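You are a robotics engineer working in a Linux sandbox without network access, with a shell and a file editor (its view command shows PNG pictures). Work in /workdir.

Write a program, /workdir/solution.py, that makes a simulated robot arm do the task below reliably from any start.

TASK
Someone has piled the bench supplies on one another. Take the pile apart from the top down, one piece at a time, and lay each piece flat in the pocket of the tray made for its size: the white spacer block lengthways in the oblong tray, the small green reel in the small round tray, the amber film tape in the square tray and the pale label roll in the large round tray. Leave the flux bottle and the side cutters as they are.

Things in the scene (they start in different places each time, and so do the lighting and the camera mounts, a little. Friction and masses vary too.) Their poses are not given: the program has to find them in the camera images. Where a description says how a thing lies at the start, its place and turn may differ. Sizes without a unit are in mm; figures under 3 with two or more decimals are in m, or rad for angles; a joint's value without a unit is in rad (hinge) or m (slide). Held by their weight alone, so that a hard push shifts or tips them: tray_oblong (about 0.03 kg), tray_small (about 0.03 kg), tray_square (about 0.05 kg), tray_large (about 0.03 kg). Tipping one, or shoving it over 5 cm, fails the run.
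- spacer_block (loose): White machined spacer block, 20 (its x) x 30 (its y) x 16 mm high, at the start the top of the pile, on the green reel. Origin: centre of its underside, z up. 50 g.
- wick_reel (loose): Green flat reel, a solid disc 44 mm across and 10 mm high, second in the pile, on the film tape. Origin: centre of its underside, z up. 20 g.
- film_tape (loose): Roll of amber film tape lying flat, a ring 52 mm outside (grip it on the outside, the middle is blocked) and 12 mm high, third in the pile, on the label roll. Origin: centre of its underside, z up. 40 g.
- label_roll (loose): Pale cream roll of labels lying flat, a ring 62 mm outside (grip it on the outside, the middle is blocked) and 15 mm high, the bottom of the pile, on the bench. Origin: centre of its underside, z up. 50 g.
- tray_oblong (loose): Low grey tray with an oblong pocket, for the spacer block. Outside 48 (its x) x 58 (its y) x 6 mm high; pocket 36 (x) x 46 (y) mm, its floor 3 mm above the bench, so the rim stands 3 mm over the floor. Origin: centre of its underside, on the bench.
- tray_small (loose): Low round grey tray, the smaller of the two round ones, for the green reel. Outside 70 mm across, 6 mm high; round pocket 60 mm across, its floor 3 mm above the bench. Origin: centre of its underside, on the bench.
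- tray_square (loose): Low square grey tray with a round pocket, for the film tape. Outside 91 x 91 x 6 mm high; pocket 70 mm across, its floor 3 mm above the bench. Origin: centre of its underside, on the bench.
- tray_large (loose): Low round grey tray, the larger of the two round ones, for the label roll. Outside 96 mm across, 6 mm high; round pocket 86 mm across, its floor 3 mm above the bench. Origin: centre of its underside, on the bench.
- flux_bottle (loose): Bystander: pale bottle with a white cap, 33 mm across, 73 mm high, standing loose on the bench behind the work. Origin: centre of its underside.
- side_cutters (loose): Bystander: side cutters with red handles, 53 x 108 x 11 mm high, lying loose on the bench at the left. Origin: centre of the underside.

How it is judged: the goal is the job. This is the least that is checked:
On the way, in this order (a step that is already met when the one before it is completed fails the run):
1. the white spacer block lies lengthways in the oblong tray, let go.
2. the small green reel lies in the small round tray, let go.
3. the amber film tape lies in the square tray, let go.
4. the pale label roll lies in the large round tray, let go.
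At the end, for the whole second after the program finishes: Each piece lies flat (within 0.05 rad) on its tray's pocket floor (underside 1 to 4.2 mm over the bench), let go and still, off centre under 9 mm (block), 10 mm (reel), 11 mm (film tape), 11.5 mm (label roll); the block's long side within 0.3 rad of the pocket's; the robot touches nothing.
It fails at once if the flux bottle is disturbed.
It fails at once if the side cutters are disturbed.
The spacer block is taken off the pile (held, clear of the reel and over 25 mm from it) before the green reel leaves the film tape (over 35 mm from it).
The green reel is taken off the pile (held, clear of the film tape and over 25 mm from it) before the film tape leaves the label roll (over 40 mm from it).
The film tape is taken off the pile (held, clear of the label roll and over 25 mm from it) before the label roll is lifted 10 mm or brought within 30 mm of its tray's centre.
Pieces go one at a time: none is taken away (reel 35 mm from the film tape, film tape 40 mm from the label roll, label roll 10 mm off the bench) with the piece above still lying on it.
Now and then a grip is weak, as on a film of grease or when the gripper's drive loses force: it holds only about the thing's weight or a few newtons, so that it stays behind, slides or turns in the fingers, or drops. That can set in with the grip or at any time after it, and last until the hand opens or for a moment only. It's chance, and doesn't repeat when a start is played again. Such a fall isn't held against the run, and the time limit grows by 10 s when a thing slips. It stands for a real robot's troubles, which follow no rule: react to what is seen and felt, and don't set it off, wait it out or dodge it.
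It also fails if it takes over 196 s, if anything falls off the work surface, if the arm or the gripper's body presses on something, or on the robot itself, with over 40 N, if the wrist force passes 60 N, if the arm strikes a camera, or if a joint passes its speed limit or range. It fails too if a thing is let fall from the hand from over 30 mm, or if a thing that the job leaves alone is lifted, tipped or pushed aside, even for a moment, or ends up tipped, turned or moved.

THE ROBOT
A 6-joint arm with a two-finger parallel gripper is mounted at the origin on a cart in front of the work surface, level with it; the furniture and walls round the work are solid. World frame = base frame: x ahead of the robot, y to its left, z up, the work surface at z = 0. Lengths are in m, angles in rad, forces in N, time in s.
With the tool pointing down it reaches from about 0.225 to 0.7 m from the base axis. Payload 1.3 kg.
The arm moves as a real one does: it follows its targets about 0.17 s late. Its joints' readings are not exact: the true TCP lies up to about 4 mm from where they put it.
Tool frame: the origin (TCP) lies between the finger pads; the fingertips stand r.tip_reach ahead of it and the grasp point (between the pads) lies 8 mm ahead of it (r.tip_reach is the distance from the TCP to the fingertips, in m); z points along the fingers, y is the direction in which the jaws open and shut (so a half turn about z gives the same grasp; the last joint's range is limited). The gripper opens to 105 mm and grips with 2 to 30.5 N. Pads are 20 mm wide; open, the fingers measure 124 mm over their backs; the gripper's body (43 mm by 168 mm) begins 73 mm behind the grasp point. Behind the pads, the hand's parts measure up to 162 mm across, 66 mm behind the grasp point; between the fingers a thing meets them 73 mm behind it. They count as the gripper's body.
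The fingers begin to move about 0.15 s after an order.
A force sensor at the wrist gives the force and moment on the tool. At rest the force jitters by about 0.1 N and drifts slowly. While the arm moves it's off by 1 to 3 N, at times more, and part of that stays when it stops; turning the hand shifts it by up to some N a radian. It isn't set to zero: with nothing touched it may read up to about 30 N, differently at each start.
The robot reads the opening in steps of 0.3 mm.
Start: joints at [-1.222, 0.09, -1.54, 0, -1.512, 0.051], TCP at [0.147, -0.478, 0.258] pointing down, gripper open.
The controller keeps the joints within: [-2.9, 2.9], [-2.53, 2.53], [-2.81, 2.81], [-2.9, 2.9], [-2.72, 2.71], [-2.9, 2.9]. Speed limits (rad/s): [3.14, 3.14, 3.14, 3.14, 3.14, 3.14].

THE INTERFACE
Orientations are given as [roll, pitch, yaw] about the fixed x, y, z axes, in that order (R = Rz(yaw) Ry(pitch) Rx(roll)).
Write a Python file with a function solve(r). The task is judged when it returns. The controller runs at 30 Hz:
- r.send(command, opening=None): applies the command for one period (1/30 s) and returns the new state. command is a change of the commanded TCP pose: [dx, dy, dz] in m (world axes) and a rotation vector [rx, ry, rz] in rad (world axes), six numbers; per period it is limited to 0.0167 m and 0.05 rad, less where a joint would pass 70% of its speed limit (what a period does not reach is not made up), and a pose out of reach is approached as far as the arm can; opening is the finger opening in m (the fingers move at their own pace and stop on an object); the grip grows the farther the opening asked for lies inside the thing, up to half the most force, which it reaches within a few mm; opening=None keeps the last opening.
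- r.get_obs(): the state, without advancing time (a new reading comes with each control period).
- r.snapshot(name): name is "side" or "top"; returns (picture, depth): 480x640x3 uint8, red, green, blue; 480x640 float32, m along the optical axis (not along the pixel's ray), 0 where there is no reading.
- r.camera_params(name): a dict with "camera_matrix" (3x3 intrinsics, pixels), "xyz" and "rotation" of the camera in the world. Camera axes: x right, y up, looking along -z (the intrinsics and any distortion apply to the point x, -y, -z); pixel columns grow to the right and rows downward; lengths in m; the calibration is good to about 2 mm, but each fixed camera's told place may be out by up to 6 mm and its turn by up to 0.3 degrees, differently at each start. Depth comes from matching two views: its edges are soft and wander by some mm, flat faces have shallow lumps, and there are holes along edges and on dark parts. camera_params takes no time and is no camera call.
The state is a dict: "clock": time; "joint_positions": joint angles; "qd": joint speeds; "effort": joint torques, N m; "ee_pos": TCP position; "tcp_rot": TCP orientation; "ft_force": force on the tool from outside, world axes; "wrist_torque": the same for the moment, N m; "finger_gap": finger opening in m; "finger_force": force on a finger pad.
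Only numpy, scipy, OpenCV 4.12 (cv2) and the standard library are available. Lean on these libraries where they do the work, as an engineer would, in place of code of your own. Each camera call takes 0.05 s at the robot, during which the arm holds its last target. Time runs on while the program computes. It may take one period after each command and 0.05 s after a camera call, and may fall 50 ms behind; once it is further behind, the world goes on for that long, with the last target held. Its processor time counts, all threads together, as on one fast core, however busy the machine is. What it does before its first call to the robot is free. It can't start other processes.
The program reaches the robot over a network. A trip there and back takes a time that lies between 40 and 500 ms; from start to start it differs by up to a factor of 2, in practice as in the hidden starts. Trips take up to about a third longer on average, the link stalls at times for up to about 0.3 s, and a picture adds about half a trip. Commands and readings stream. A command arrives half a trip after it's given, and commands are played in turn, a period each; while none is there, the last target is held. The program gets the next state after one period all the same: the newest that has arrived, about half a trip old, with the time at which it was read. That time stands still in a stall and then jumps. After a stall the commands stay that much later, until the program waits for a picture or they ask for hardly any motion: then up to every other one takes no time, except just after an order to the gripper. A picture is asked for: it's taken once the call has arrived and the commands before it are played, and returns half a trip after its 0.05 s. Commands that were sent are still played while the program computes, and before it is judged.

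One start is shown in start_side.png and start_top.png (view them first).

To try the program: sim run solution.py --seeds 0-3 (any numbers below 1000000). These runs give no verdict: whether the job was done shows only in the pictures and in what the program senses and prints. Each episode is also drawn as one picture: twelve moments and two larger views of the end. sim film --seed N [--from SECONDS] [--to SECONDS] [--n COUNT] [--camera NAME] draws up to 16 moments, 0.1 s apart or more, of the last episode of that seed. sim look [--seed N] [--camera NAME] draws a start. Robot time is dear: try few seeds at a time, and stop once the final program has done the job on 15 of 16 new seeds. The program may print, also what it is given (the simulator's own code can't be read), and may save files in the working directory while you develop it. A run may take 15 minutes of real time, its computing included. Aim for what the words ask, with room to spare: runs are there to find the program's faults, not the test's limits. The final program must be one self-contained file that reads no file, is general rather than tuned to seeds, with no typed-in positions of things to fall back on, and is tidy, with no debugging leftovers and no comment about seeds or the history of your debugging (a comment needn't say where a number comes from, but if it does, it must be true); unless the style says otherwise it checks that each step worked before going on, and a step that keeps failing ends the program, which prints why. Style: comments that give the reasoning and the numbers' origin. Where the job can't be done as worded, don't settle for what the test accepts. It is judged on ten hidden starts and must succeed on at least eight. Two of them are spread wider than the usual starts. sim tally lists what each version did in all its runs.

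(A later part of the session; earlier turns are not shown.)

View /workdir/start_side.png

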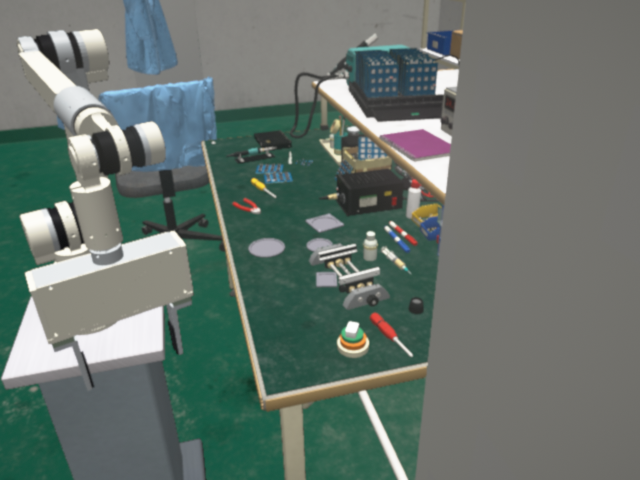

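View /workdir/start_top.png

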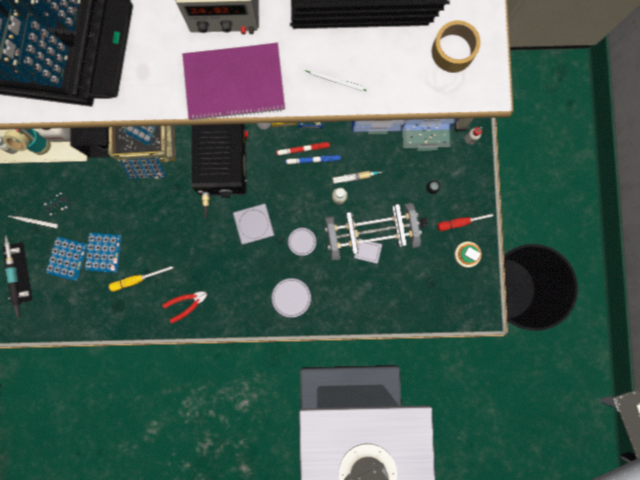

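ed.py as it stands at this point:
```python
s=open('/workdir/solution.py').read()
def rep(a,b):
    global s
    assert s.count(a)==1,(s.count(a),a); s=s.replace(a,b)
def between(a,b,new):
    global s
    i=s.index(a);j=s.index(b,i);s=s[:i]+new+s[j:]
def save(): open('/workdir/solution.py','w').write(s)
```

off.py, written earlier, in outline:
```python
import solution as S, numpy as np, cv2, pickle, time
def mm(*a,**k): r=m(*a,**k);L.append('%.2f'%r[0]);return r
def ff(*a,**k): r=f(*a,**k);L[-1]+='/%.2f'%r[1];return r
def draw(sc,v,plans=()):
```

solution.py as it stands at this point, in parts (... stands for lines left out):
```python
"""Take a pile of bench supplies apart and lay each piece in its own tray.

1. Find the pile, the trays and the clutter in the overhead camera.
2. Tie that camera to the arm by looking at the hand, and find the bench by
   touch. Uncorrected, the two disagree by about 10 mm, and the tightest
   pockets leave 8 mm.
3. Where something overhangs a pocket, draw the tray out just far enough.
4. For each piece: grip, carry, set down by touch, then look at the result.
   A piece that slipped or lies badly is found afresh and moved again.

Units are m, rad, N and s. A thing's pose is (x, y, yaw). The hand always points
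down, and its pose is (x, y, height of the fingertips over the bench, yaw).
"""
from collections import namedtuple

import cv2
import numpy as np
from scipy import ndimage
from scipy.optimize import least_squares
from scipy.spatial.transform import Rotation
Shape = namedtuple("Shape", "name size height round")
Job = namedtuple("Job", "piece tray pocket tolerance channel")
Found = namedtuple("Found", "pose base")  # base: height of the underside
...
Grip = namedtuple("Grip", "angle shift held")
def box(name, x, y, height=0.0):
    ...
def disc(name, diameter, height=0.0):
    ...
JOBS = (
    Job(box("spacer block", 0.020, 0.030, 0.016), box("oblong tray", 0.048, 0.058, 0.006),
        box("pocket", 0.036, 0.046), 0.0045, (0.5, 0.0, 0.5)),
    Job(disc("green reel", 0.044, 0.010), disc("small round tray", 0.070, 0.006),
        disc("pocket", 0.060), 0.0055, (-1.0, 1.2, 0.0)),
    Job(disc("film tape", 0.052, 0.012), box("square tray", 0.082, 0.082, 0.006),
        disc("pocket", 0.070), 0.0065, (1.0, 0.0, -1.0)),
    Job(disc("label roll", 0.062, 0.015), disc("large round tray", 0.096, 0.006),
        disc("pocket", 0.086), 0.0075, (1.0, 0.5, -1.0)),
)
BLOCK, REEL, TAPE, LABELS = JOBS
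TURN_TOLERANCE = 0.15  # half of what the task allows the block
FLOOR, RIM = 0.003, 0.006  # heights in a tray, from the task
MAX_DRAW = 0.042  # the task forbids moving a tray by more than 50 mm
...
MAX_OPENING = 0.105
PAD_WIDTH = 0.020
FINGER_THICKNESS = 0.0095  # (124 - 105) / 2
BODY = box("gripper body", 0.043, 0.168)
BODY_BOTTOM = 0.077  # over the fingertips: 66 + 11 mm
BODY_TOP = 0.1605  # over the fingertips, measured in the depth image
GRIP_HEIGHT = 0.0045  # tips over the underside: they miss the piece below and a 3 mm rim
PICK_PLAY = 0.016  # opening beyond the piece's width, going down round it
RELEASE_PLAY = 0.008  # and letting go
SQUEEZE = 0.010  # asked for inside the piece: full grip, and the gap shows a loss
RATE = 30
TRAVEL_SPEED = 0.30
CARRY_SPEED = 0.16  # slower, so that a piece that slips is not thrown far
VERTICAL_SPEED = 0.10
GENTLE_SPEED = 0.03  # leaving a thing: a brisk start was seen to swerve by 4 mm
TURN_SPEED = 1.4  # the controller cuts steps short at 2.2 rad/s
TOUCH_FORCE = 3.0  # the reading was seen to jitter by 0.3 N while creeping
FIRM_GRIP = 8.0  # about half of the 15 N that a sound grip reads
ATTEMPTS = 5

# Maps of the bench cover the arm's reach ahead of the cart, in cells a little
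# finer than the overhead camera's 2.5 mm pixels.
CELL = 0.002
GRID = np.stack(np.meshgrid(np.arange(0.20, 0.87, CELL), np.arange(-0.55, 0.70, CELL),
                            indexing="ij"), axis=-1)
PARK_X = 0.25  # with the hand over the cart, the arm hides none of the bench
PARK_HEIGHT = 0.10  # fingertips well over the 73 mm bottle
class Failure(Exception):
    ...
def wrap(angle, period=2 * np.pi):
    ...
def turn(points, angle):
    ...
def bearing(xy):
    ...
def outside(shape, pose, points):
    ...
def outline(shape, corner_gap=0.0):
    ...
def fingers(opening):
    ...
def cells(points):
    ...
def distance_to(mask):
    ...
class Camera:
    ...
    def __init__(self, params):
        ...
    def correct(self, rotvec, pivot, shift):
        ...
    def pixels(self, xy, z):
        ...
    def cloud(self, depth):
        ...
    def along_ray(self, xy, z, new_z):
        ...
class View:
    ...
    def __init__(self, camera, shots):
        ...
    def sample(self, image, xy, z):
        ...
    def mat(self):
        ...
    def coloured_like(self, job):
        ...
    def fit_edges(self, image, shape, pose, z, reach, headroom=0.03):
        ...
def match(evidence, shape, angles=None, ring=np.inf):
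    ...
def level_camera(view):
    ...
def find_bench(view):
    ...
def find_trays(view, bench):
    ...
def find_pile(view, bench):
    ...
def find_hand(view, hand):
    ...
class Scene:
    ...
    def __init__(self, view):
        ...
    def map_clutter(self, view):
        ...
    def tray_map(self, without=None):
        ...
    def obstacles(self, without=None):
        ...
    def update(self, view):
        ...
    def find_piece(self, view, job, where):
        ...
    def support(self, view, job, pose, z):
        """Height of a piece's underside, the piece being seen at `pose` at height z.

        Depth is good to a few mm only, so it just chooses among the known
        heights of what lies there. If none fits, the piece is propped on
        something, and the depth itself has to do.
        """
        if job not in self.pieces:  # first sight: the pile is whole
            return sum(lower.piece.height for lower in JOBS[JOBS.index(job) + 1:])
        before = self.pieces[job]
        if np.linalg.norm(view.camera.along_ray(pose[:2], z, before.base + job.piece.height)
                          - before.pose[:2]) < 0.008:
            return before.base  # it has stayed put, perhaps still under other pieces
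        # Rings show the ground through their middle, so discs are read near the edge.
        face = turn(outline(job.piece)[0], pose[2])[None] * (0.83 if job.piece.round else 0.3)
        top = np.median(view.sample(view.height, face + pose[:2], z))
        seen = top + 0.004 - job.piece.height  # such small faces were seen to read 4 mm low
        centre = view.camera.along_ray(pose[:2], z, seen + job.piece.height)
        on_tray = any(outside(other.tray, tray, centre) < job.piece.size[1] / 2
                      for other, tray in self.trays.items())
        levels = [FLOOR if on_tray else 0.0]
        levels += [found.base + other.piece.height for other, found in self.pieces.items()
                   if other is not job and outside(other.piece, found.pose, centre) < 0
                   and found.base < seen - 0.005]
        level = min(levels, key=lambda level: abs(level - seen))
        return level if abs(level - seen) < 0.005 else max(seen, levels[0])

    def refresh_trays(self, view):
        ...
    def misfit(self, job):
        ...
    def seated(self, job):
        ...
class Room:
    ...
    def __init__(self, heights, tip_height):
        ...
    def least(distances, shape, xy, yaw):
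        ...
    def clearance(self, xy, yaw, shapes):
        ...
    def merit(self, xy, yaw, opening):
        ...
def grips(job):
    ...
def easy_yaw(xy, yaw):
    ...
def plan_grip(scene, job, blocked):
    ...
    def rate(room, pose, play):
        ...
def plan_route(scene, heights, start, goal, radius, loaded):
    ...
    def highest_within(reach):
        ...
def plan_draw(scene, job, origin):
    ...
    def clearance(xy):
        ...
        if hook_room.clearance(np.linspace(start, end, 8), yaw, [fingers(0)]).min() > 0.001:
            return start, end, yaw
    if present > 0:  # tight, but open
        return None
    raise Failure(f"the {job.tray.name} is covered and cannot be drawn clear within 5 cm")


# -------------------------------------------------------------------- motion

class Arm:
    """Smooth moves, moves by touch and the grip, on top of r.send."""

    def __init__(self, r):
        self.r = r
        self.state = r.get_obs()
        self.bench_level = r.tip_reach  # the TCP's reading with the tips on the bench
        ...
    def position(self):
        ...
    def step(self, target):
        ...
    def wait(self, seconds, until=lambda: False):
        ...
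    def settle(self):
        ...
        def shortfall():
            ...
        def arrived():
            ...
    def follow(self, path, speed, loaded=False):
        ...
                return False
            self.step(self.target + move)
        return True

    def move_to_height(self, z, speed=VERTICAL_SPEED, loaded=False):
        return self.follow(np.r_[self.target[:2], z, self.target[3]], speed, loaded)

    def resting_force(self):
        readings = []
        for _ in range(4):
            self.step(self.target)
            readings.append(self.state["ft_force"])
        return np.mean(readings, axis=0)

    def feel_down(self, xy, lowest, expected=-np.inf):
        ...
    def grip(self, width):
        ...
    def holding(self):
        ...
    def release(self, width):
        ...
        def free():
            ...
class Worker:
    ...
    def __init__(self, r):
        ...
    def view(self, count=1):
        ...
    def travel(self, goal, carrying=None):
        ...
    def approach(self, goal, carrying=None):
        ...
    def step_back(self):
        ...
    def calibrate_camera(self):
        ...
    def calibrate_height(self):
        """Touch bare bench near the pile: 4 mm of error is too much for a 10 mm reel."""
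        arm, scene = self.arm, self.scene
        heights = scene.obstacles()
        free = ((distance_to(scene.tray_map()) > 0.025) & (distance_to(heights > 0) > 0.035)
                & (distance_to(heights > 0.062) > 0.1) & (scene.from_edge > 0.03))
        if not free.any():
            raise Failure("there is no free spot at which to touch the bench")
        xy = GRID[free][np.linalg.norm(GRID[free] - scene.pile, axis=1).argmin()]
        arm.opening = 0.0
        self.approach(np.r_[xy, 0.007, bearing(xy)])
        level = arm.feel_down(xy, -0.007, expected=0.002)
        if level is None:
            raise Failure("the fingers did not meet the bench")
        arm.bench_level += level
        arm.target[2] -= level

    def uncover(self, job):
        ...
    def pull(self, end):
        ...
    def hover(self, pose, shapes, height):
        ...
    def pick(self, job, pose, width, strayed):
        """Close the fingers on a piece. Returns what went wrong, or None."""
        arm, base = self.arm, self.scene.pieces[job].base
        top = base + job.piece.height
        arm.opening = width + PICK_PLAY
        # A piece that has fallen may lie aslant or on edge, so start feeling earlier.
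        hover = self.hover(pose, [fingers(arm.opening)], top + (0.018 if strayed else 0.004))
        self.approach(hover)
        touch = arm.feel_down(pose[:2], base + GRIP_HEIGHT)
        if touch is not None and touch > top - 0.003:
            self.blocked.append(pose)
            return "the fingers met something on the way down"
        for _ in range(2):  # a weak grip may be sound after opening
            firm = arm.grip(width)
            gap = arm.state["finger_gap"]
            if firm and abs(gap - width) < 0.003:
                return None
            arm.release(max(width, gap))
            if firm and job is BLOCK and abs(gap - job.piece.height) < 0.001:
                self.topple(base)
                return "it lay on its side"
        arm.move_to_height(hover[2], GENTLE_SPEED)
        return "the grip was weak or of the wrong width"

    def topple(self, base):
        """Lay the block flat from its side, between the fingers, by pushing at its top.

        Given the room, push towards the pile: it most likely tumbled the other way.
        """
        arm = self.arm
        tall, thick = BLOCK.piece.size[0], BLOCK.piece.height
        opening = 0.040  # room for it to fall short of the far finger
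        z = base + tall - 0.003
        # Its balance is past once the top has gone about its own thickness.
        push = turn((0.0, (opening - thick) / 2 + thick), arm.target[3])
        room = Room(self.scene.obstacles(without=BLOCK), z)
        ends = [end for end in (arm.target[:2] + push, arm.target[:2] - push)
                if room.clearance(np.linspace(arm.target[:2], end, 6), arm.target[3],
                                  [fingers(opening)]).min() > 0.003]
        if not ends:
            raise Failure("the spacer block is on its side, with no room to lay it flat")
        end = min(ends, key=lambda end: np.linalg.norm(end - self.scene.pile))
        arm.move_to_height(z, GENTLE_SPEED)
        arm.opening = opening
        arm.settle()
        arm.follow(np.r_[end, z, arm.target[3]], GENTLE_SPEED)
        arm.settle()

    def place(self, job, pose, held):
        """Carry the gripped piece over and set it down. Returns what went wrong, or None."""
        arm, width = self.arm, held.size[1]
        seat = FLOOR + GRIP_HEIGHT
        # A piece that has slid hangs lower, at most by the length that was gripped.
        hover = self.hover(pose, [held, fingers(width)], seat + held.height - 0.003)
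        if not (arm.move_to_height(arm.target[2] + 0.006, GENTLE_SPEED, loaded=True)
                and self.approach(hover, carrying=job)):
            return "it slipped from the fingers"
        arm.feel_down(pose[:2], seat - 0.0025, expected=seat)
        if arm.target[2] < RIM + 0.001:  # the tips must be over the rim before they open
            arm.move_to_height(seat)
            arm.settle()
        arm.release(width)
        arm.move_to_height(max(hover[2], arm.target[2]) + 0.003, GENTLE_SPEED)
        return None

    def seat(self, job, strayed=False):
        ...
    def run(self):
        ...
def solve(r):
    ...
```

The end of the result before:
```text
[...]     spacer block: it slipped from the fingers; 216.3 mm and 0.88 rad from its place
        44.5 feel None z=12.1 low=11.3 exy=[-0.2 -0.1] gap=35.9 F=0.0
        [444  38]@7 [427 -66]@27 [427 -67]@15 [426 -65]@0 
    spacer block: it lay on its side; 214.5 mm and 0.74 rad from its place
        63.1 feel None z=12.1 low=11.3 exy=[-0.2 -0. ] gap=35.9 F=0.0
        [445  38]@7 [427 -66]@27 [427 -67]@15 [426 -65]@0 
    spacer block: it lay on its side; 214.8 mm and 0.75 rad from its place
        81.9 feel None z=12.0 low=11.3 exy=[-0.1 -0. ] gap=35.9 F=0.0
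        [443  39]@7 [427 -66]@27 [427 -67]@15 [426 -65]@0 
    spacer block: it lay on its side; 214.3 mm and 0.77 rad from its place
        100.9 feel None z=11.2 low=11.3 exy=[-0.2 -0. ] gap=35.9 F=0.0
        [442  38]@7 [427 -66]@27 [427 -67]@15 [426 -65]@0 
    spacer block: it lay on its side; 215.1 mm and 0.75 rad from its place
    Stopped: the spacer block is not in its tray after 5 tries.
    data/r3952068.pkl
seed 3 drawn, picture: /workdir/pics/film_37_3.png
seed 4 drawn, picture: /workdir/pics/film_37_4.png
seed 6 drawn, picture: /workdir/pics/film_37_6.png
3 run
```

```bash
cd /workdir; python3 - <<'E'
from ed import *
between("    def topple(","    def place(",'''    def topple(self, base):
        """Lay flat the block that stands on its side between the fingers.

        A straight push would only slide it, as the pad's friction holds it down.
        So one fingertip follows the arc about the block's far bottom edge: towards
        the pile, given the room, since it most likely tumbled the other way.
        """
        arm = self.arm
        tall, thick = BLOCK.piece.size[0], BLOCK.piece.height
        opening, yaw = 0.040, arm.target[3]  # room for it to fall short of the far finger
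        tilt = np.linspace(0, np.arctan2(thick, tall) + 0.25, 12)  # to well past its balance
        contact = np.linspace(0.65, 0.85, 12) * tall  # sliding upwards, so that friction helps
        across = (opening + thick) / 2 - thick * np.cos(tilt) + contact * np.sin(tilt)
        z = base + thick * np.sin(tilt) + contact * np.cos(tilt)
        room = Room(self.scene.obstacles(without=BLOCK), z[0])
        arcs = [arm.target[:2] + across[:, None] * turn((0.0, side), yaw) for side in (1, -1)]
        arcs = [arc for arc in arcs if room.clearance(arc, yaw, [fingers(opening)]).min() > 0.003]
        if not arcs:
            raise Failure("the spacer block is on its side, with no room to lay it flat")
        arc = min(arcs, key=lambda arc: np.linalg.norm(arc[-1] - self.scene.pile))
        arm.move_to_height(z[0], GENTLE_SPEED)
        arm.opening = opening
        arm.settle()
        arm.follow(np.c_[arc, z, np.full(len(z), yaw)], GENTLE_SPEED / 2)
        arm.settle()

''')
rep('''        return level if abs(level - seen) < 0.005 else max(seen, levels[0])''','''        excess = 0.009 if job is BLOCK else 0.005  # on its side, the block is 4 mm taller
        return level if -0.005 < seen - level < excess else max(seen, levels[0])''')
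rep("tray, centre) < job.piece.size[1] / 2","tray, centre) < job.piece.size[0] / 3")
save()
E
cat > top.txt <<'E'
def _run(s):
    global BLOCK
    s.calibrate_camera();s.calibrate_height();sc=s.scene;B=BLOCK
    t=sc.trays[B];sc.trays[B]=np.array([.40,.10,.5])
    a,b,h=plan_grip(sc,B,[]);s.pick(B,a,.02,False);s.place(B,b,h);sc.pieces[B]=Found(sc.trays[B],0.);sc.trays[B]=t
    s.arm.feel_down(b[:2],.008);p=sc.pieces.pop(B)
    BLOCK=B._replace(piece=box('x',.016,.03,.02));s.topple(0.);BLOCK=B;sc.pieces[B]=p
    sc.update(s.step_back());s.seat(B,True)
Worker.run=_run
E
cat solution.py wrap.txt top.txt > drop.py; sim run drop.py --seeds 6,1 | grep -v 'cam'
```

```text
seed 6: ran (80.95 s, 1.67 s of it while the program computed)
  peaks (forces smoothed over 0.04 s; joint_speed as a share of its limit): {'wrist_N': 13.12, 'joint_speed': 0.45}
  printed:
        [428 -65]@37 [427 -66]@27 [427 -67]@15 [426 -64]@0 
        [427 -66]@37 [427 -66]@27 [427 -67]@15 [426 -65]@0 
        20.4 feel 0.9 z=0.9 low=-7.0 exy=[-0.  0.] gap=0.5 F=4.1
        27.7 feel None z=42.4 low=41.5 exy=[-0.1 -0. ] gap=35.9 F=0.0
        36.7 feel None z=5.9 low=5.0 exy=[-0.1  0. ] gap=19.8 F=15.2
        44.3 feel None z=8.9 low=8.0 exy=[0.7 0.1] gap=27.9 F=0.0
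        [398 100]@0 [427 -66]@27 [427 -67]@15 [426 -65]@0 
        62.5 feel None z=5.4 low=4.5 exy=[-0.1 -0.1] gap=35.9 F=0.0
        72.7 feel 7.3 z=7.3 low=5.0 exy=[0.6 0.3] gap=19.8 F=15.3
        [483 250]@3 [427 -66]@27 [427 -67]@15 [426 -65]@0 
    spacer block: set down; 0.3 mm and 0.01 rad from its place
    Done: all four pieces lie in their trays.
    data/r3952068.pkl
seed 1: ran (75.78 s, 1.65 s of it while the program computed)
  peaks (forces smoothed over 0.04 s; joint_speed as a share of its limit): {'wrist_N': 9.7, 'joint_speed': 0.46}
  printed:
        [572 269]@37 [572 267]@27 [573 267]@15 [572 267]@0 
        [577 258]@37 [577 257]@27 [579 257]@15 [578 257]@0 
        18.9 feel 0.9 z=0.9 low=-7.0 exy=[-0.  0.] gap=0.5 F=3.2
        25.9 feel None z=42.4 low=41.5 exy=[-0.1 -0.1] gap=35.9 F=0.0
        34.5 feel None z=5.9 low=5.0 exy=[-0.1 -0.1] gap=19.8 F=15.2
        41.4 feel None z=8.9 low=8.0 exy=[0.6 0.3] gap=27.9 F=0.0
        [402 101]@0 [577 256]@27 [579 257]@15 [578 257]@0 
        58.4 feel None z=5.1 low=4.5 exy=[-0.1 -0. ] gap=35.9 F=0.0
        68.0 feel 7.3 z=7.3 low=5.0 exy=[0.6 0.2] gap=20.1 F=14.8
        [476 131]@3 [577 256]@27 [579 257]@15 [578 257]@0 
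    spacer block: set down; 0.7 mm and 0.02 rad from its place
    Done: all four pieces lie in their trays.
    data/r4120449.pkl
seed 1 drawn, picture: /workdir/pics/film_39_1.png
seed 6 drawn, picture: /workdir/pics/film_39_6.png
2 run
```

```bash
cd /workdir; cat > top.txt <<'E'
def _run(s):
    s.calibrate_camera();s.calibrate_height();sc=s.scene;B=BLOCK;A=s.arm
    p=sc.pieces[B].pose;s.pick(B,np.r_[p[:2],easy_yaw(p,p[2])],.03,False);s.approach(np.r_[.40,.08,.009,0.],B)
    def pitch(a):
        for i in range(60): A.state=s.r.send([0,0,0,0,a/60,0],A.opening)
        A.wait(.7)
    pitch(1.0);A.release(.03);A.move_to_height(.05);pitch(-1.0)
    sc.update(s.step_back());s.seat(B,True)
Worker.run=_run;ATTEMPTS=3
E
cat solution.py wrap.txt top.txt > drop.py; sim run drop.py --seeds 6,1 | grep -v 'cam'
```

```text
seed 6: ran (106.76 s, 2.03 s of it while the program computed)
  peaks (forces smoothed over 0.04 s; joint_speed as a share of its limit): {'wrist_N': 13.05, 'joint_speed': 0.46}
  printed:
        [428 -65]@37 [427 -66]@27 [427 -67]@15 [426 -64]@0 
        [427 -66]@37 [427 -66]@27 [427 -67]@15 [426 -65]@0 
        20.1 feel 0.9 z=0.9 low=-7.0 exy=[-0.1 -0. ] gap=0.5 F=4.1
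        26.9 feel None z=42.4 low=41.5 exy=[-0.1 -0. ] gap=46.1 F=0.0
        [396  76]@0 [427 -66]@27 [427 -67]@15 [426 -65]@0 
        51.8 feel None z=5.3 low=4.5 exy=[-0.1 -0.1] gap=35.9 F=0.0
        [398  77]@0 [427 -66]@27 [427 -67]@15 [426 -65]@0 
    spacer block: it lay on its side; 192.0 mm and 0.47 rad from its place
        72.6 feel None z=5.2 low=4.5 exy=[-0.1 -0.1] gap=35.9 F=0.0
        [401  78]@0 [427 -66]@27 [427 -67]@15 [426 -65]@0 
    spacer block: it lay on its side; 190.1 mm and 0.50 rad from its place
        93.1 feel None z=5.5 low=4.5 exy=[-0.1 -0. ] gap=35.9 F=0.0
        [408  78]@0 [427 -66]@27 [427 -67]@15 [426 -65]@0 
    spacer block: it lay on its side; 187.1 mm and 0.48 rad from its place
    Stopped: the spacer block is not in its tray after 3 tries.
    data/r3952068.pkl
seed 1: ran (103.52 s, 1.97 s of it while the program computed)
  peaks (forces smoothed over 0.04 s; joint_speed as a share of its limit): {'wrist_N': 9.75, 'joint_speed': 0.46}
  printed:
        [572 269]@37 [572 267]@27 [573 267]@15 [572 267]@0 
        [577 259]@37 [577 257]@27 [578 257]@15 [577 257]@0 
        21.1 feel 0.9 z=0.9 low=-7.0 exy=[-0.  -0.2] gap=0.5 F=3.3
        27.2 feel None z=42.4 low=41.5 exy=[-0.2  0.1] gap=46.1 F=0.0
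        [393  81]@0 [577 256]@27 [578 257]@15 [577 257]@0 
        51.4 feel None z=5.3 low=4.5 exy=[-0.2  0. ] gap=35.9 F=0.0
        [398  78]@0 [577 256]@27 [578 257]@15 [577 257]@0 
    spacer block: it lay on its side; 93.1 mm and 0.09 rad from its place
        71.1 feel None z=5.3 low=4.5 exy=[-0.1  0. ] gap=35.9 F=0.0
        [403  78]@0 [577 256]@27 [578 257]@15 [577 257]@0 
    spacer block: it lay on its side; 88.9 mm and 0.12 rad from its place
        91.0 feel None z=5.3 low=4.5 exy=[-0.1  0. ] gap=35.9 F=0.0
        [408  79]@0 [577 256]@27 [578 257]@15 [577 257]@0 
    spacer block: it lay on its side; 84.4 mm and 0.15 rad from its place
    Stopped: the spacer block is not in its tray after 3 tries.
    data/r4120449.pkl
seed 1 drawn, picture: /workdir/pics/film_41_1.png
seed 6 drawn, picture: /workdir/pics/film_41_6.png
2 run
```

```bash
cd /workdir; python3 - <<'E'
from ed import *
between("    def topple(","    def place(",'''    def roll_block(self):
        """Lay flat the block that stands on its side between the open fingers.

        It is taken by its ends to a free spot, tilted past its balance and let go.
        """
        arm, scene = self.arm, self.scene
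        xy, length = scene.pieces[BLOCK].pose[:2], BLOCK.piece.size[1]
        # Top and underside look alike, but it most likely tumbled away from the
        # pile: roll it back, unless that grip is beyond the last joint's range.
        home = bearing(scene.pile - xy)
        twist = wrap(home + wrap(arm.target[3] + np.pi / 2 - home, np.pi) - bearing(xy))
        yaw = bearing(xy) + (twist if abs(twist) < 2.5 else wrap(twist, np.pi))
        spot = plan_roll(scene)
        if self.pick(BLOCK, np.r_[xy, yaw], length, strayed=True):
            return
        # 4.5 mm of lift lets the corners of block and fingers swing clear.
        if self.approach(np.r_[spot, GRIP_HEIGHT + 0.0045, bearing(spot)], carrying=BLOCK):
            arm.lean(ROLL_ANGLE)
            arm.release(length)
            arm.move_to_height(0.05)
            arm.lean(-ROLL_ANGLE)

''')
rep('''            if firm and job is BLOCK and abs(gap - job.piece.height) < 0.001:
                self.topple(base)''','''            if firm and width == BLOCK.piece.size[0] and abs(gap - BLOCK.piece.height) < 0.001:
                self.roll_block()''')
rep('''    def resting_force(self):''','''    def lean(self, angle):
        """Tilt the hand about the TCP and the jaws' axis, the wrist going to the hand's +x."""
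        count = 2 * RATE
        twist = np.r_[0, 0, 0, turn((0.0, angle / count), self.target[3]), 0]
        for _ in range(count):
            self.state = self.r.send(twist, self.opening)
        self.wait(0.7)

    def resting_force(self):''')
rep('''

# -------------------------------------------------------------------- motion''','''

def plan_roll(scene):
    """The spot nearest the block where the hand has room to lean away from the base."""
    heights = scene.obstacles(without=BLOCK)
    # The leaning wrist lies about 0.2 m further out, and must stay within reach.
    free = ((distance_to(scene.tray_map() | (heights > 0)) > 0.035) & (scene.from_edge > 0.04)
            & (np.linalg.norm(GRID, axis=-1) < 0.5))
    spots = GRID[::4, ::4][free[::4, ::4]]
    things, tops = GRID[heights > 0][::3], heights[heights > 0][::3]
    for spot in spots[np.linalg.norm(spots - scene.pieces[BLOCK].pose[:2], axis=1).argsort()]:
        ahead, aside = turn(things - spot, -bearing(spot)).T
        under = (ahead > -0.04) & (ahead < 0.3) & (abs(aside) < 0.1)
        if np.all(tops[under] < ahead[under] / np.tan(ROLL_ANGLE) - 0.008):
            return spot
    raise Failure("the spacer block is on its side, with no room to lay it flat")


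# -------------------------------------------------------------------- motion''')
rep("ATTEMPTS = 5","ROLL_ANGLE = 1.0  # on its side the block balances at atan(16 / 20) = 0.67 rad\nATTEMPTS = 5")
rep("""The hand always points
down, and its pose is (x, y, height of the fingertips over the bench, yaw).""","""The hand works pointing
down, and its pose is (x, y, height of the fingertips over the bench, yaw).""")
save()
E
cat solution.py wrap.txt top.txt > drop.py; sim run drop.py --seeds 6,1 | grep -v 'cam'
```

```text
seed 6: ran (106.96 s, 1.9 s of it while the program computed)
  peaks (forces smoothed over 0.04 s; joint_speed as a share of its limit): {'wrist_N': 12.9, 'joint_speed': 0.46}
  printed:
        [428 -65]@37 [427 -66]@27 [427 -67]@15 [426 -64]@0 
        [427 -65]@37 [427 -66]@27 [427 -67]@15 [426 -65]@0 
        20.4 feel 0.9 z=0.9 low=-7.0 exy=[-0. -0.] gap=0.5 F=3.9
        27.3 feel None z=42.4 low=41.5 exy=[-0.1 -0. ] gap=46.1 F=0.0
        [394  75]@0 [427 -66]@27 [427 -67]@15 [426 -64]@0 
        52.0 feel None z=5.4 low=4.5 exy=[-0.1 -0. ] gap=35.9 F=0.0
        63.8 feel None z=5.4 low=4.5 exy=[-0.2 -0.2] gap=46.1 F=0.0
        [386  73]@0 [427 -66]@27 [427 -67]@15 [426 -65]@0 
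    spacer block: it lay on its side; 201.3 mm and 0.24 rad from its place
        87.7 feel None z=5.2 low=4.5 exy=[-0.1 -0.1] gap=35.9 F=0.0
        96.6 feel None z=6.0 low=5.0 exy=[0.2 0.2] gap=19.8 F=12.0
        [482 249]@3 [427 -66]@27 [427 -67]@15 [426 -64]@0 
    spacer block: set down; 1.2 mm and 0.01 rad from its place
    Done: all four pieces lie in their trays.
    data/r3952068.pkl
seed 1: ran (100.73 s, 1.91 s of it while the program computed)
  peaks (forces smoothed over 0.04 s; joint_speed as a share of its limit): {'wrist_N': 9.62, 'joint_speed': 0.46}
  printed:
        [572 269]@37 [572 267]@27 [573 267]@15 [572 267]@0 
        [577 258]@37 [577 257]@27 [579 257]@15 [578 257]@0 
        18.8 feel 0.9 z=0.8 low=-7.0 exy=[-0.1 -0. ] gap=0.5 F=3.2
        24.9 feel None z=42.4 low=41.5 exy=[-0.1 -0.1] gap=46.1 F=0.0
        [397  82]@0 [577 256]@27 [578 257]@15 [578 257]@0 
        49.6 feel None z=5.4 low=4.5 exy=[-0.1 -0.1] gap=35.9 F=0.0
        60.5 feel None z=5.2 low=4.5 exy=[-0.1 -0.1] gap=46.1 F=0.0
        [397  80]@0 [577 256]@27 [578 257]@15 [578 257]@0 
    spacer block: it lay on its side; 92.9 mm and 0.28 rad from its place
        83.1 feel None z=5.3 low=4.5 exy=[-0.2  0. ] gap=35.9 F=0.0
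        93.0 feel 7.3 z=7.3 low=5.0 exy=[-0.  -0.1] gap=19.8 F=15.2
        [475 131]@3 [577 256]@27 [578 257]@15 [578 257]@0 
    spacer block: set down; 0.7 mm and 0.01 rad from its place
    Done: all four pieces lie in their trays.
    data/r4120449.pkl
seed 1 drawn, picture: /workdir/pics/film_43_1.png
seed 6 drawn, picture: /workdir/pics/film_43_6.png
2 run
```

```bash
cd /workdir; python3 - <<'E'
from ed import *
rep("        arm.target[2] -= level\n","        arm.target[2] -= level\n        arm.move_to_height(PARK_HEIGHT)\n")
rep("        spot = plan_roll(scene)\n","        spot = plan_roll(scene)\n        arm.move_to_height(PARK_HEIGHT)\n")
rep("Uncorrected, the two disagree by about 10 mm,","Uncorrected, the two can disagree by 10 mm,")
save()
E
awk 'length>100' solution.py; sed -n '/^class Arm/,/def roll_block/p' solution.py; cat solution.py wrap.txt > dev.py; sim run dev.py --seeds 33,47,55,20 | grep -v 'cam\|@\|None.*F=0.0'
```

```text
class Arm:
    """Smooth moves, moves by touch and the grip, on top of r.send."""

    def __init__(self, r):
        self.r = r
        self.state = r.get_obs()
        self.bench_level = r.tip_reach  # the TCP's reading with the tips on the bench
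        self.target = np.r_[self.position(), self.state["tcp_rot"][2]]
        self.opening = MAX_OPENING

    def position(self):
        return self.state["ee_pos"] - np.array([0, 0, self.bench_level])

    def step(self, target):
        dx, dy, dz, dyaw = target - self.target
        self.state = self.r.send([dx, dy, dz, 0.0, 0.0, dyaw], self.opening)
        self.target = np.array(target)

    def wait(self, seconds, until=lambda: False):
        """Hold still, by the robot's clock, so that a stalled link doesn't count."""
        self.step(self.target)
        end = self.state["clock"] + seconds
        while self.state["clock"] < end and not until():
            self.step(self.target)

    def settle(self):
        """Wait for the arm to arrive, and take up any shortfall in the next move."""
        def shortfall():
            return np.linalg.norm(self.position() - self.target[:3])

        def arrived():
            # A joint that reverses pauses briefly, so one still reading is not enough.
            still.append(shortfall() < 0.003 and max(abs(self.state["qd"])) < 0.008)
            return all(still[-7:])

        still = [False]
        self.wait(0.3)
        self.wait(2.0, arrived)
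        if shortfall() > 0.015:
            raise Failure(f"the arm cannot get to {np.round(self.target[:3], 3)}")
        self.target = np.r_[self.position(),
                            self.target[3] + wrap(self.state["tcp_rot"][2] - self.target[3])]

    def follow(self, path, speed, loaded=False):
        """Run through hand poses. If loaded, brake and return False on losing the piece."""
        path = np.vstack([self.target, path])
        change = np.diff(path, axis=0)
        wrist = change[:, 3] - np.diff(bearing(path))
        times = np.r_[0, np.maximum(np.linalg.norm(change[:, :3], axis=1) / speed,
                                    abs(wrist) / TURN_SPEED).cumsum()]
        # Ease the progress, not the path, so that the route keeps its shape.
        pace = np.convolve(np.ones(int(times[-1] * RATE) + 1), np.hanning(14)[1:-1])
        for time in pace.cumsum() / pace.sum() * times[-1]:
            move = np.array([np.interp(time, times, column) for column in path.T]) - self.target
            if loaded and not self.holding():
                for share in (0.8, 0.6, 0.4, 0.2):
                    self.step(self.target + share * move)
                return False
            self.step(self.target + move)
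        return True

    def move_to_height(self, z, speed=VERTICAL_SPEED, loaded=False):
        return self.follow(np.r_[self.target[:2], z, self.target[3]], speed, loaded)

    def lean(self, angle):
        """Tilt the hand about the TCP and the jaws' axis, the wrist going to the hand's +x."""
        count = 2 * RATE
        twist = np.r_[0, 0, 0, turn((0.0, angle / count), self.target[3]), 0]
        for _ in range(count):
            self.state = self.r.send(twist, self.opening)
        self.wait(0.7)

    def resting_force(self):
        readings = []
        for _ in range(4):
            self.step(self.target)
            readings.append(self.state["ft_force"])
        return np.mean(readings, axis=0)

    def feel_down(self, xy, lowest, expected=-np.inf):
        """Lower the tips at xy to `lowest`. If they touch first, back off by 0.8 mm
        and return the height of the touch; otherwise return None.

        The arm was measured at about 10 N/mm, and news of a touch comes late.
        So the target never leads the reading by more than 3 mm, or 1.8 mm near
        the height where a touch is expected: that bounds the force however
        slow the link is.
        """
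        rest = self.resting_force()[2]
        end = self.state["clock"] + 3 + (self.target[2] - lowest) / 0.0015
        while True:
            z = self.position()[2]
            if self.state["ft_force"][2] - rest > TOUCH_FORCE or self.state["clock"] > end:
                break
            if z < lowest + 0.001:  # the rest is already on its way
                return None
            lead = np.clip(0.6 * (z - expected), 0.0018, 0.003)
            goal = np.r_[xy, max(z - lead, lowest), self.target[3]]
            self.step(self.target + np.clip(goal - self.target, -0.0003, 0.0003))
        self.step(np.r_[self.target[:2], z + 0.0008, self.target[3]])
        self.wait(1.0, lambda: self.state["ft_force"][2] - rest < 1.0)
        return z

    def grip(self, width):
        """Close on a piece. True if the grip is firm."""
        self.opening = width - SQUEEZE
        self.wait(1.5, lambda: self.state["finger_force"] > FIRM_GRIP)
        self.wait(0.25)
        return self.state["finger_force"] > FIRM_GRIP

    def holding(self):
        """Something keeps the fingers from closing to the opening asked for."""
        return self.state["finger_gap"] > self.opening + 0.002 or self.state["finger_force"] > 1

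    def release(self, width):
        """Open a little, and make sure that the fingers press on nothing.

        Fingers that open against a rim from inside would carry the tray off,
        so in that case they ease off, rise and open again.
        """
        def free():
            return (abs(self.state["finger_gap"] - self.opening) < 0.001
                    and self.state["finger_force"] < 0.5)

        for _ in range(ATTEMPTS):
            self.opening = width + RELEASE_PLAY
            self.wait(1.5, free)
            self.wait(0.15)
            if free():
                return
            self.opening = width + 0.002
            self.wait(0.4)
            self.move_to_height(self.target[2] + 0.002)
        raise Failure("the fingers will not come free")


# ------------------------------------------------------------------ the task

class Worker:
    """The steps of the job, each with its check."""

    def __init__(self, r):
        self.r = r
        self.arm = Arm(r)
        self.blocked = []
        self.camera = Camera(r.camera_params("top"))
        shots = [r.snapshot("top") for _ in range(3)]
        level_camera(View(self.camera, shots))
        self.scene = Scene(View(self.camera, shots))

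    def view(self, count=1):
        return View(self.camera, [self.r.snapshot("top") for _ in range(count)])

    def travel(self, goal, carrying=None):
        """Rise, then cross to over the goal. False if a carried piece is lost."""
        arm, loaded = self.arm, carrying is not None
        radius = np.hypot(*fingers(max(arm.opening, arm.state["finger_gap"])).size) / 2
        route = plan_route(self.scene, self.scene.obstacles(without=carrying), arm.target,
                           goal, radius, loaded)
        if not loaded:  # from a high start, come down on the way
            route[:, 2] = np.maximum(route[:, 2],
                                     np.linspace(arm.target[2], route[-1, 2], len(route)))
        return (arm.move_to_height(route[0, 2], loaded=loaded)
                and arm.follow(route, CARRY_SPEED if loaded else TRAVEL_SPEED, loaded))

    def approach(self, goal, carrying=None):
        """Travel to the goal and come straight down to it."""
        if not self.travel(goal, carrying):
            return False
        self.arm.wait(0.2)  # the arm's lag, so that it comes down plumb
        arrived = self.arm.follow(goal, VERTICAL_SPEED, carrying is not None)
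        self.arm.settle()
        return arrived

    def step_back(self):
        """Take the arm out of the picture, and take one."""
        self.travel(np.r_[PARK_X, np.clip(self.arm.target[1], -0.15, 0.15), PARK_HEIGHT, 0.0])
        self.arm.settle()
        return self.view(2)

    def calibrate_camera(self):
        """Show the camera the hand across the work, and fit a shift and a turn."""
        places = np.array([self.scene.pile] + [pose[:2] for pose in self.scene.trays.values()])
        places = places[places[:, 1].argsort()]
        told, seen = [], []
        for xy in places[[0, 2, 4, 3, 1]]:  # right, middle, left; the rest are spares
            # With the body pointing along the arm, both its ends show past the wrist.
            self.travel(np.r_[xy, PARK_HEIGHT, bearing(xy) - np.pi / 2])
            self.arm.settle()
            found = find_hand(self.view(), self.arm.target)
            if found is not None:
                told.append(self.arm.target[:2])
                seen.append(found)
            if len(seen) < 3:
                continue
            pivot = np.mean(seen, axis=0)
            fit = least_squares(
                lambda p: (turn(seen - pivot, p[2]) + pivot + p[:2] - told).ravel(),
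                np.zeros(3), loss="soft_l1", f_scale=0.001)
            if np.sum(np.linalg.norm(fit.fun.reshape(-1, 2), axis=1) < 0.002) >= 3:
                self.camera.correct((0, 0, fit.x[2]), np.r_[pivot, 0], np.r_[fit.x[:2], 0])
                self.scene = Scene(self.scene.first)
                return
        raise Failure("cannot match the camera's view of the hand to the arm's readings")

    def calibrate_height(self):
        """Touch bare bench near the pile: 4 mm of error is too much for a 10 mm reel."""
        arm, scene = self.arm, self.scene
        heights = scene.obstacles()
        free = ((distance_to(scene.tray_map()) > 0.025) & (distance_to(heights > 0) > 0.035)
                & (distance_to(heights > 0.062) > 0.1) & (scene.from_edge > 0.03))
        if not free.any():
            raise Failure("there is no free spot at which to touch the bench")
        xy = GRID[free][np.linalg.norm(GRID[free] - scene.pile, axis=1).argmin()]
        arm.opening = 0.0
        self.approach(np.r_[xy, 0.007, bearing(xy)])
        level = arm.feel_down(xy, -0.007, expected=0.002)
        if level is None:
            raise Failure("the fingers did not meet the bench")
        arm.bench_level += level
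        arm.target[2] -= level
        arm.move_to_height(PARK_HEIGHT)

    def uncover(self, job):
        """Draw a tray out until its pocket can be reached from above."""
        arm, scene = self.arm, self.scene
        origin = scene.trays[job]
        for _ in range(ATTEMPTS):
            plan = plan_draw(scene, job, origin)
            if plan is None:
                return
            start, end, yaw = plan
            arm.opening = 0.0
            hover = self.hover(np.r_[start, yaw], [fingers(0)], RIM + 0.003)
            self.approach(hover)
            touch = arm.feel_down(start, -0.001, expected=FLOOR)
            if touch is not None and touch < RIM - 0.001:
                self.pull(end)
            arm.move_to_height(hover[2] + 0.005, GENTLE_SPEED)
            scene.trays = find_trays(self.step_back(), scene.bench)
            moved = np.linalg.norm((scene.trays[job] - origin)[:2])
            print(f"{job.tray.name}: drawn {moved * 1000:.0f} mm to free its pocket")
        raise Failure(f"the {job.tray.name} will not come clear")

    def pull(self, end):
        """Slide the tips to `end`, just off the pocket's floor; stop if the tray jams."""
        arm = self.arm
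        arm.move_to_height(arm.target[2] + 0.0008)
        arm.wait(0.4)
        rest = arm.resting_force()
        back = turn((0.002, 0.0), bearing(arm.target[:2] - end))
        count = int(np.linalg.norm(end - arm.target[:2]) / 0.012 * RATE) + 2  # at 12 mm/s
        for target in np.linspace(arm.target, np.r_[end, arm.target[2:]], count):
            arm.step(target)
            if np.linalg.norm(arm.state["ft_force"] - rest) > 6:  # a tray weighs 0.5 N at most
                break
        else:
            arm.wait(0.5)
        # Back off the rim, so that rising does not tip the tray.
        arm.follow(np.r_[arm.position()[:2] + back, arm.target[2:]], VERTICAL_SPEED)

    def hover(self, pose, shapes, height):
        """Hand pose over (x, y, yaw) from which to go by touch: at `height`, or
        higher if clutter is close to the shapes at the fingertips."""
        while (height < PARK_HEIGHT and Room(self.scene.clutter, height - GRIP_HEIGHT - 0.002)
               .clearance(pose[:2], pose[2], shapes) < 0.007):
            height += 0.006
        return np.r_[pose[:2], height, pose[2]]

    def pick(self, job, pose, width, strayed):
        """Close the fingers on a piece. Returns what went wrong, or None."""
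        arm, base = self.arm, self.scene.pieces[job].base
        top = base + job.piece.height
        arm.opening = width + PICK_PLAY
        # A piece that has fallen may lie aslant or on edge, so start feeling earlier.
        hover = self.hover(pose, [fingers(arm.opening)], top + (0.018 if strayed else 0.004))
        self.approach(hover)
        touch = arm.feel_down(pose[:2], base + GRIP_HEIGHT)
        if touch is not None and touch > top - 0.003:
            self.blocked.append(pose)
            return "the fingers met something on the way down"
        for _ in range(2):  # a weak grip may be sound after opening
            firm = arm.grip(width)
            gap = arm.state["finger_gap"]
            if firm and abs(gap - width) < 0.003:
                return None
            arm.release(max(width, gap))
            if firm and width == BLOCK.piece.size[0] and abs(gap - BLOCK.piece.height) < 0.001:
                self.roll_block()
                return "it lay on its side"
        arm.move_to_height(hover[2], GENTLE_SPEED)
        return "the grip was weak or of the wrong width"

    def roll_block(self):
seed 33: ran (104.24 s, 1.94 s of it while the program computed)
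  peaks (forces smoothed over 0.04 s; joint_speed as a share of its limit): {'wrist_N': 13.46, 'joint_speed': 0.44}
  printed:
        18.1 feel 0.9 z=0.9 low=-7.0 exy=[-0.1 -0.1] gap=0.5 F=4.2
        34.8 feel 6.8 z=6.8 low=5.0 exy=[-0.1 -0.1] gap=19.8 F=15.2
    spacer block: set down; 1.2 mm and 0.01 rad from its place
        57.6 feel 7.3 z=7.3 low=5.0 exy=[ 0.4 -0.4] gap=43.1 F=15.3
    green reel: set down; 1.8 mm and 0.00 rad from its place
        76.7 feel 7.3 z=7.3 low=5.0 exy=[-0.1 -0.1] gap=51.5 F=15.3
    film tape: set down; 1.2 mm and 0.00 rad from its place
        97.4 feel 7.4 z=7.3 low=5.0 exy=[ 0.5 -0.3] gap=61.6 F=15.3
    label roll: set down; 1.7 mm and 0.00 rad from its place
    Done: all four pieces lie in their trays.
    data/r4118934.pkl
seed 47: ran (123.11 s, 2.22 s of it while the program computed)
  peaks (forces smoothed over 0.04 s; joint_speed as a share of its limit): {'wrist_N': 9.95, 'joint_speed': 0.45}
  printed:
        23.2 feel 0.9 z=0.9 low=-7.0 exy=[-0.  -0.2] gap=0.5 F=3.3
        45.2 feel 6.8 z=6.8 low=5.0 exy=[-0.1 -0.1] gap=29.7 F=15.2
    spacer block: set down; 0.8 mm and 0.05 rad from its place
        70.0 feel 7.2 z=7.2 low=5.0 exy=[ 0.7 -0.1] gap=43.1 F=15.3
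    green reel: set down; 1.3 mm and 0.00 rad from its place
        93.0 feel 7.2 z=7.2 low=5.0 exy=[ 0.6 -0.3] gap=51.5 F=15.3
    film tape: set down; 0.6 mm and 0.00 rad from its place
        115.5 feel 7.3 z=7.2 low=5.0 exy=[0.7 0. ] gap=61.6 F=15.3
    label roll: set down; 1.0 mm and 0.00 rad from its place
    Done: all four pieces lie in their trays.
    data/r3992596.pkl
seed 55: ran (102.33 s, 2.38 s of it while the program computed)
  peaks (forces smoothed over 0.04 s; joint_speed as a share of its limit): {'wrist_N': 11.44, 'joint_speed': 0.44}
  printed:
        18.2 feel 0.9 z=0.9 low=-7.0 exy=[-0.1  0. ] gap=0.5 F=3.7
        33.8 feel 6.4 z=5.4 low=5.0 exy=[-1.1 -0. ] gap=19.8 F=15.4
    spacer block: set down; 0.3 mm and 0.00 rad from its place
        52.4 feel 6.3 z=6.3 low=5.0 exy=[0.5 0. ] gap=43.4 F=15.0
    green reel: set down; 3.2 mm and 0.00 rad from its place
        74.3 feel 7.3 z=7.3 low=5.0 exy=[ 0.5 -0.2] gap=51.5 F=15.3
    film tape: set down; 1.3 mm and 0.00 rad from its place
        94.7 feel 7.4 z=7.4 low=5.0 exy=[-0.1 -0.1] gap=61.6 F=15.3
    label roll: set down; 0.3 mm and 0.00 rad from its place
    Done: all four pieces lie in their trays.
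    data/r3760871.pkl
seed 20: ran (116.84 s, 2.48 s of it while the program computed)
  peaks (forces smoothed over 0.04 s; joint_speed as a share of its limit): {'wrist_N': 11.8, 'joint_speed': 0.46}
  printed:
        17.5 feel 0.9 z=0.9 low=-7.0 exy=[-0.1  0.1] gap=0.5 F=3.8
        25.4 feel 3.0 z=3.0 low=-1.0 exy=[ 0.4 -0. ] gap=0.5 F=2.9
    large round tray: drawn 17 mm to free its pocket
        48.0 feel 6.8 z=6.8 low=5.0 exy=[0.5 0.1] gap=20.9 F=14.3
    spacer block: set down; 2.5 mm and 0.09 rad from its place
        68.0 feel 7.3 z=7.3 low=5.0 exy=[0.5 0.3] gap=43.1 F=15.3
    green reel: set down; 3.6 mm and 0.00 rad from its place
        88.7 feel 7.3 z=7.2 low=5.0 exy=[-0.  -0.4] gap=51.5 F=15.3
    film tape: set down; 2.7 mm and 0.00 rad from its place
        109.6 feel 7.3 z=7.3 low=5.0 exy=[0.6 0. ] gap=61.6 F=15.2
    label roll: set down; 2.3 mm and 0.00 rad from its place
    Done: all four pieces lie in their trays.
    data/r4186820.pkl
seed 20 drawn, picture: /workdir/pics/film_47_20.png
seed 33 drawn, picture: /workdir/pics/film_47_33.png
seed 47 drawn, picture: /workdir/pics/film_47_47.png
seed 55 drawn, picture: /workdir/pics/film_47_55.png
4 run
```

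```bash
cd /workdir; cat > v8.py <<'E'
import off,solution as S,pickle,numpy as np,glob,cv2
from off import L
T=[]
for f in glob.glob('data/r*.pkl'):
    d=pickle.load(open(f,'rb'));c=S.Camera(d['top_p']);S.level_camera(S.View(c,[x for _,x in d['shots'][:3]]));out=[];R=[]
    for k,x in d['shots'][3:6]:
        o=d['log'][k-1][2];h=np.r_[o['ee_pos']-[0,0,.019],o['tcp_rot'][2]];L.clear();p=S.find_hand(S.View(c,[x]),h);out.append('%s %s %s|'%(h[:2].round(2),L[0][-4:],p is not None and ((p-h[:2])*1e3).round(1)))
        u,w=c.pixels(h[:2],h[2]+S.BODY_TOP).astype(int);im=cv2.resize(x[0][w-55:w+55,u-55:u+55,::-1],None,fx=5,fy=5,interpolation=2)
        if p is not None:
          for q in (c.pixels(S.turn(S.outline(S.BODY)[0],h[3])+p,h[2]+S.BODY_TOP)-[u-55,w-55])*5+2: cv2.circle(im,tuple(q.round().astype(int).tolist()),1,(0,0,255))
        R.append(im)
    print(f[6:13],*out)
    if f[6:13] in('4186820','3760871'):T.append(np.hstack(R))
cv2.imwrite('a.png',np.vstack(T))
E
python3 v8.py
```

View /workdir/a.png

```text
4120449 [ 0.5  -0.25] 0.36 [-2.5  9.2]| [0.47 0.14] 0.77 [-4.8  9.6]| [0.44 0.31] 0.89 [-5.9  9.7]|
4118934 [ 0.42 -0.29] 0.38 [-1.7  2.4]| [0.68 0.16] 0.67 [-3.2  1.7]| [0.52 0.32] 0.84 [-3.6  1.5]|
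4135671 [ 0.39 -0.22] 0.41 [ 1.1 -3.7]| [0.41 0.1 ] 0.77 [-0.8 -3.3]| [0.47 0.31] 0.83 [-2. -3.]|
4139292 [ 0.48 -0.17] 0.36 [-4.8  6.1]| [0.44 0.08] 0.64 [-5.  7.]| [0.56 0.27] 0.81 [-4.8  7.1]|
3983168 [ 0.45 -0.25] 0.38 [5.8 3.3]| [0.47 0.12] 0.75 [4.1 4. ]| [0.56 0.27] 0.72 [3.9 4.9]|
4122687 [ 0.38 -0.21] 0.41 [3.2 3.5]| [0.49 0.22] 0.77 [3.  2.8]| [0.44 0.35] 0.89 [2.8 3.1]|
3760871 [ 0.44 -0.11] 0.44 [-7.3  4. ]| [0.43 0.05] 0.41 [-6.6  3.9]| [0.63 0.19] 0.62 [-7.9  3.1]|
3992596 [ 0.49 -0.23] 0.25 False| [0.46 0.08] 0.64 [4.9 9.4]| [0.61 0.37] 0.78 [ 4.  10.4]|
3974919 [ 0.44 -0.12] 0.42 [4.4 0.5]| [0.44 0.03] 0.58 [3.4 0.7]| [0.51 0.31] 0.81 [1.6 0.4]|
3936776 [ 0.44 -0.17] 0.41 [4.8 9.7]| [0.45 0.02] 0.59 [2.9 9.5]| [0.54 0.32] 0.84 [1.4 9.5]|
3952068 [ 0.43 -0.24] 0.38 [ 1.7 -0. ]| [0.56 0.15] 0.69 [-1.4  1.8]| [0.47 0.39] 0.89 [-3.5  1.3]|
3873175 [ 0.44 -0.2 ] 0.00 False| [0.39 0.2 ] 0.83 [-0.4  2.5]| [0.66 0.25] 0.70 [-1.2  2.2]|
3989685 [ 0.46 -0.18] 0.41 [4.9 0.8]| [0.44 0.14] 0.73 [2.3 1.9]| [0.64 0.33] 0.73 [1.6 3. ]|
4186820 [ 0.41 -0.21] 0.39 [-0.5 -4. ]| [0.45 0.03] 0.58 [-2.5 -4.4]| [0.55 0.23] 0.66 [-6.3 -4.2]|
3937925 [ 0.43 -0.12] 0.45 [-0.1  5.9]| [ 0.43 -0.  ] 0.53 [-0.6  6.3]| [0.46 0.33] 0.88 [-1.   7.4]|
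4118852 [ 0.39 -0.27] 0.41 [-0.8  7.5]| [0.48 0.14] 0.77 [-4.1  9. ]| [0.53 0.29] 0.83 [-5.1  9.6]|
```

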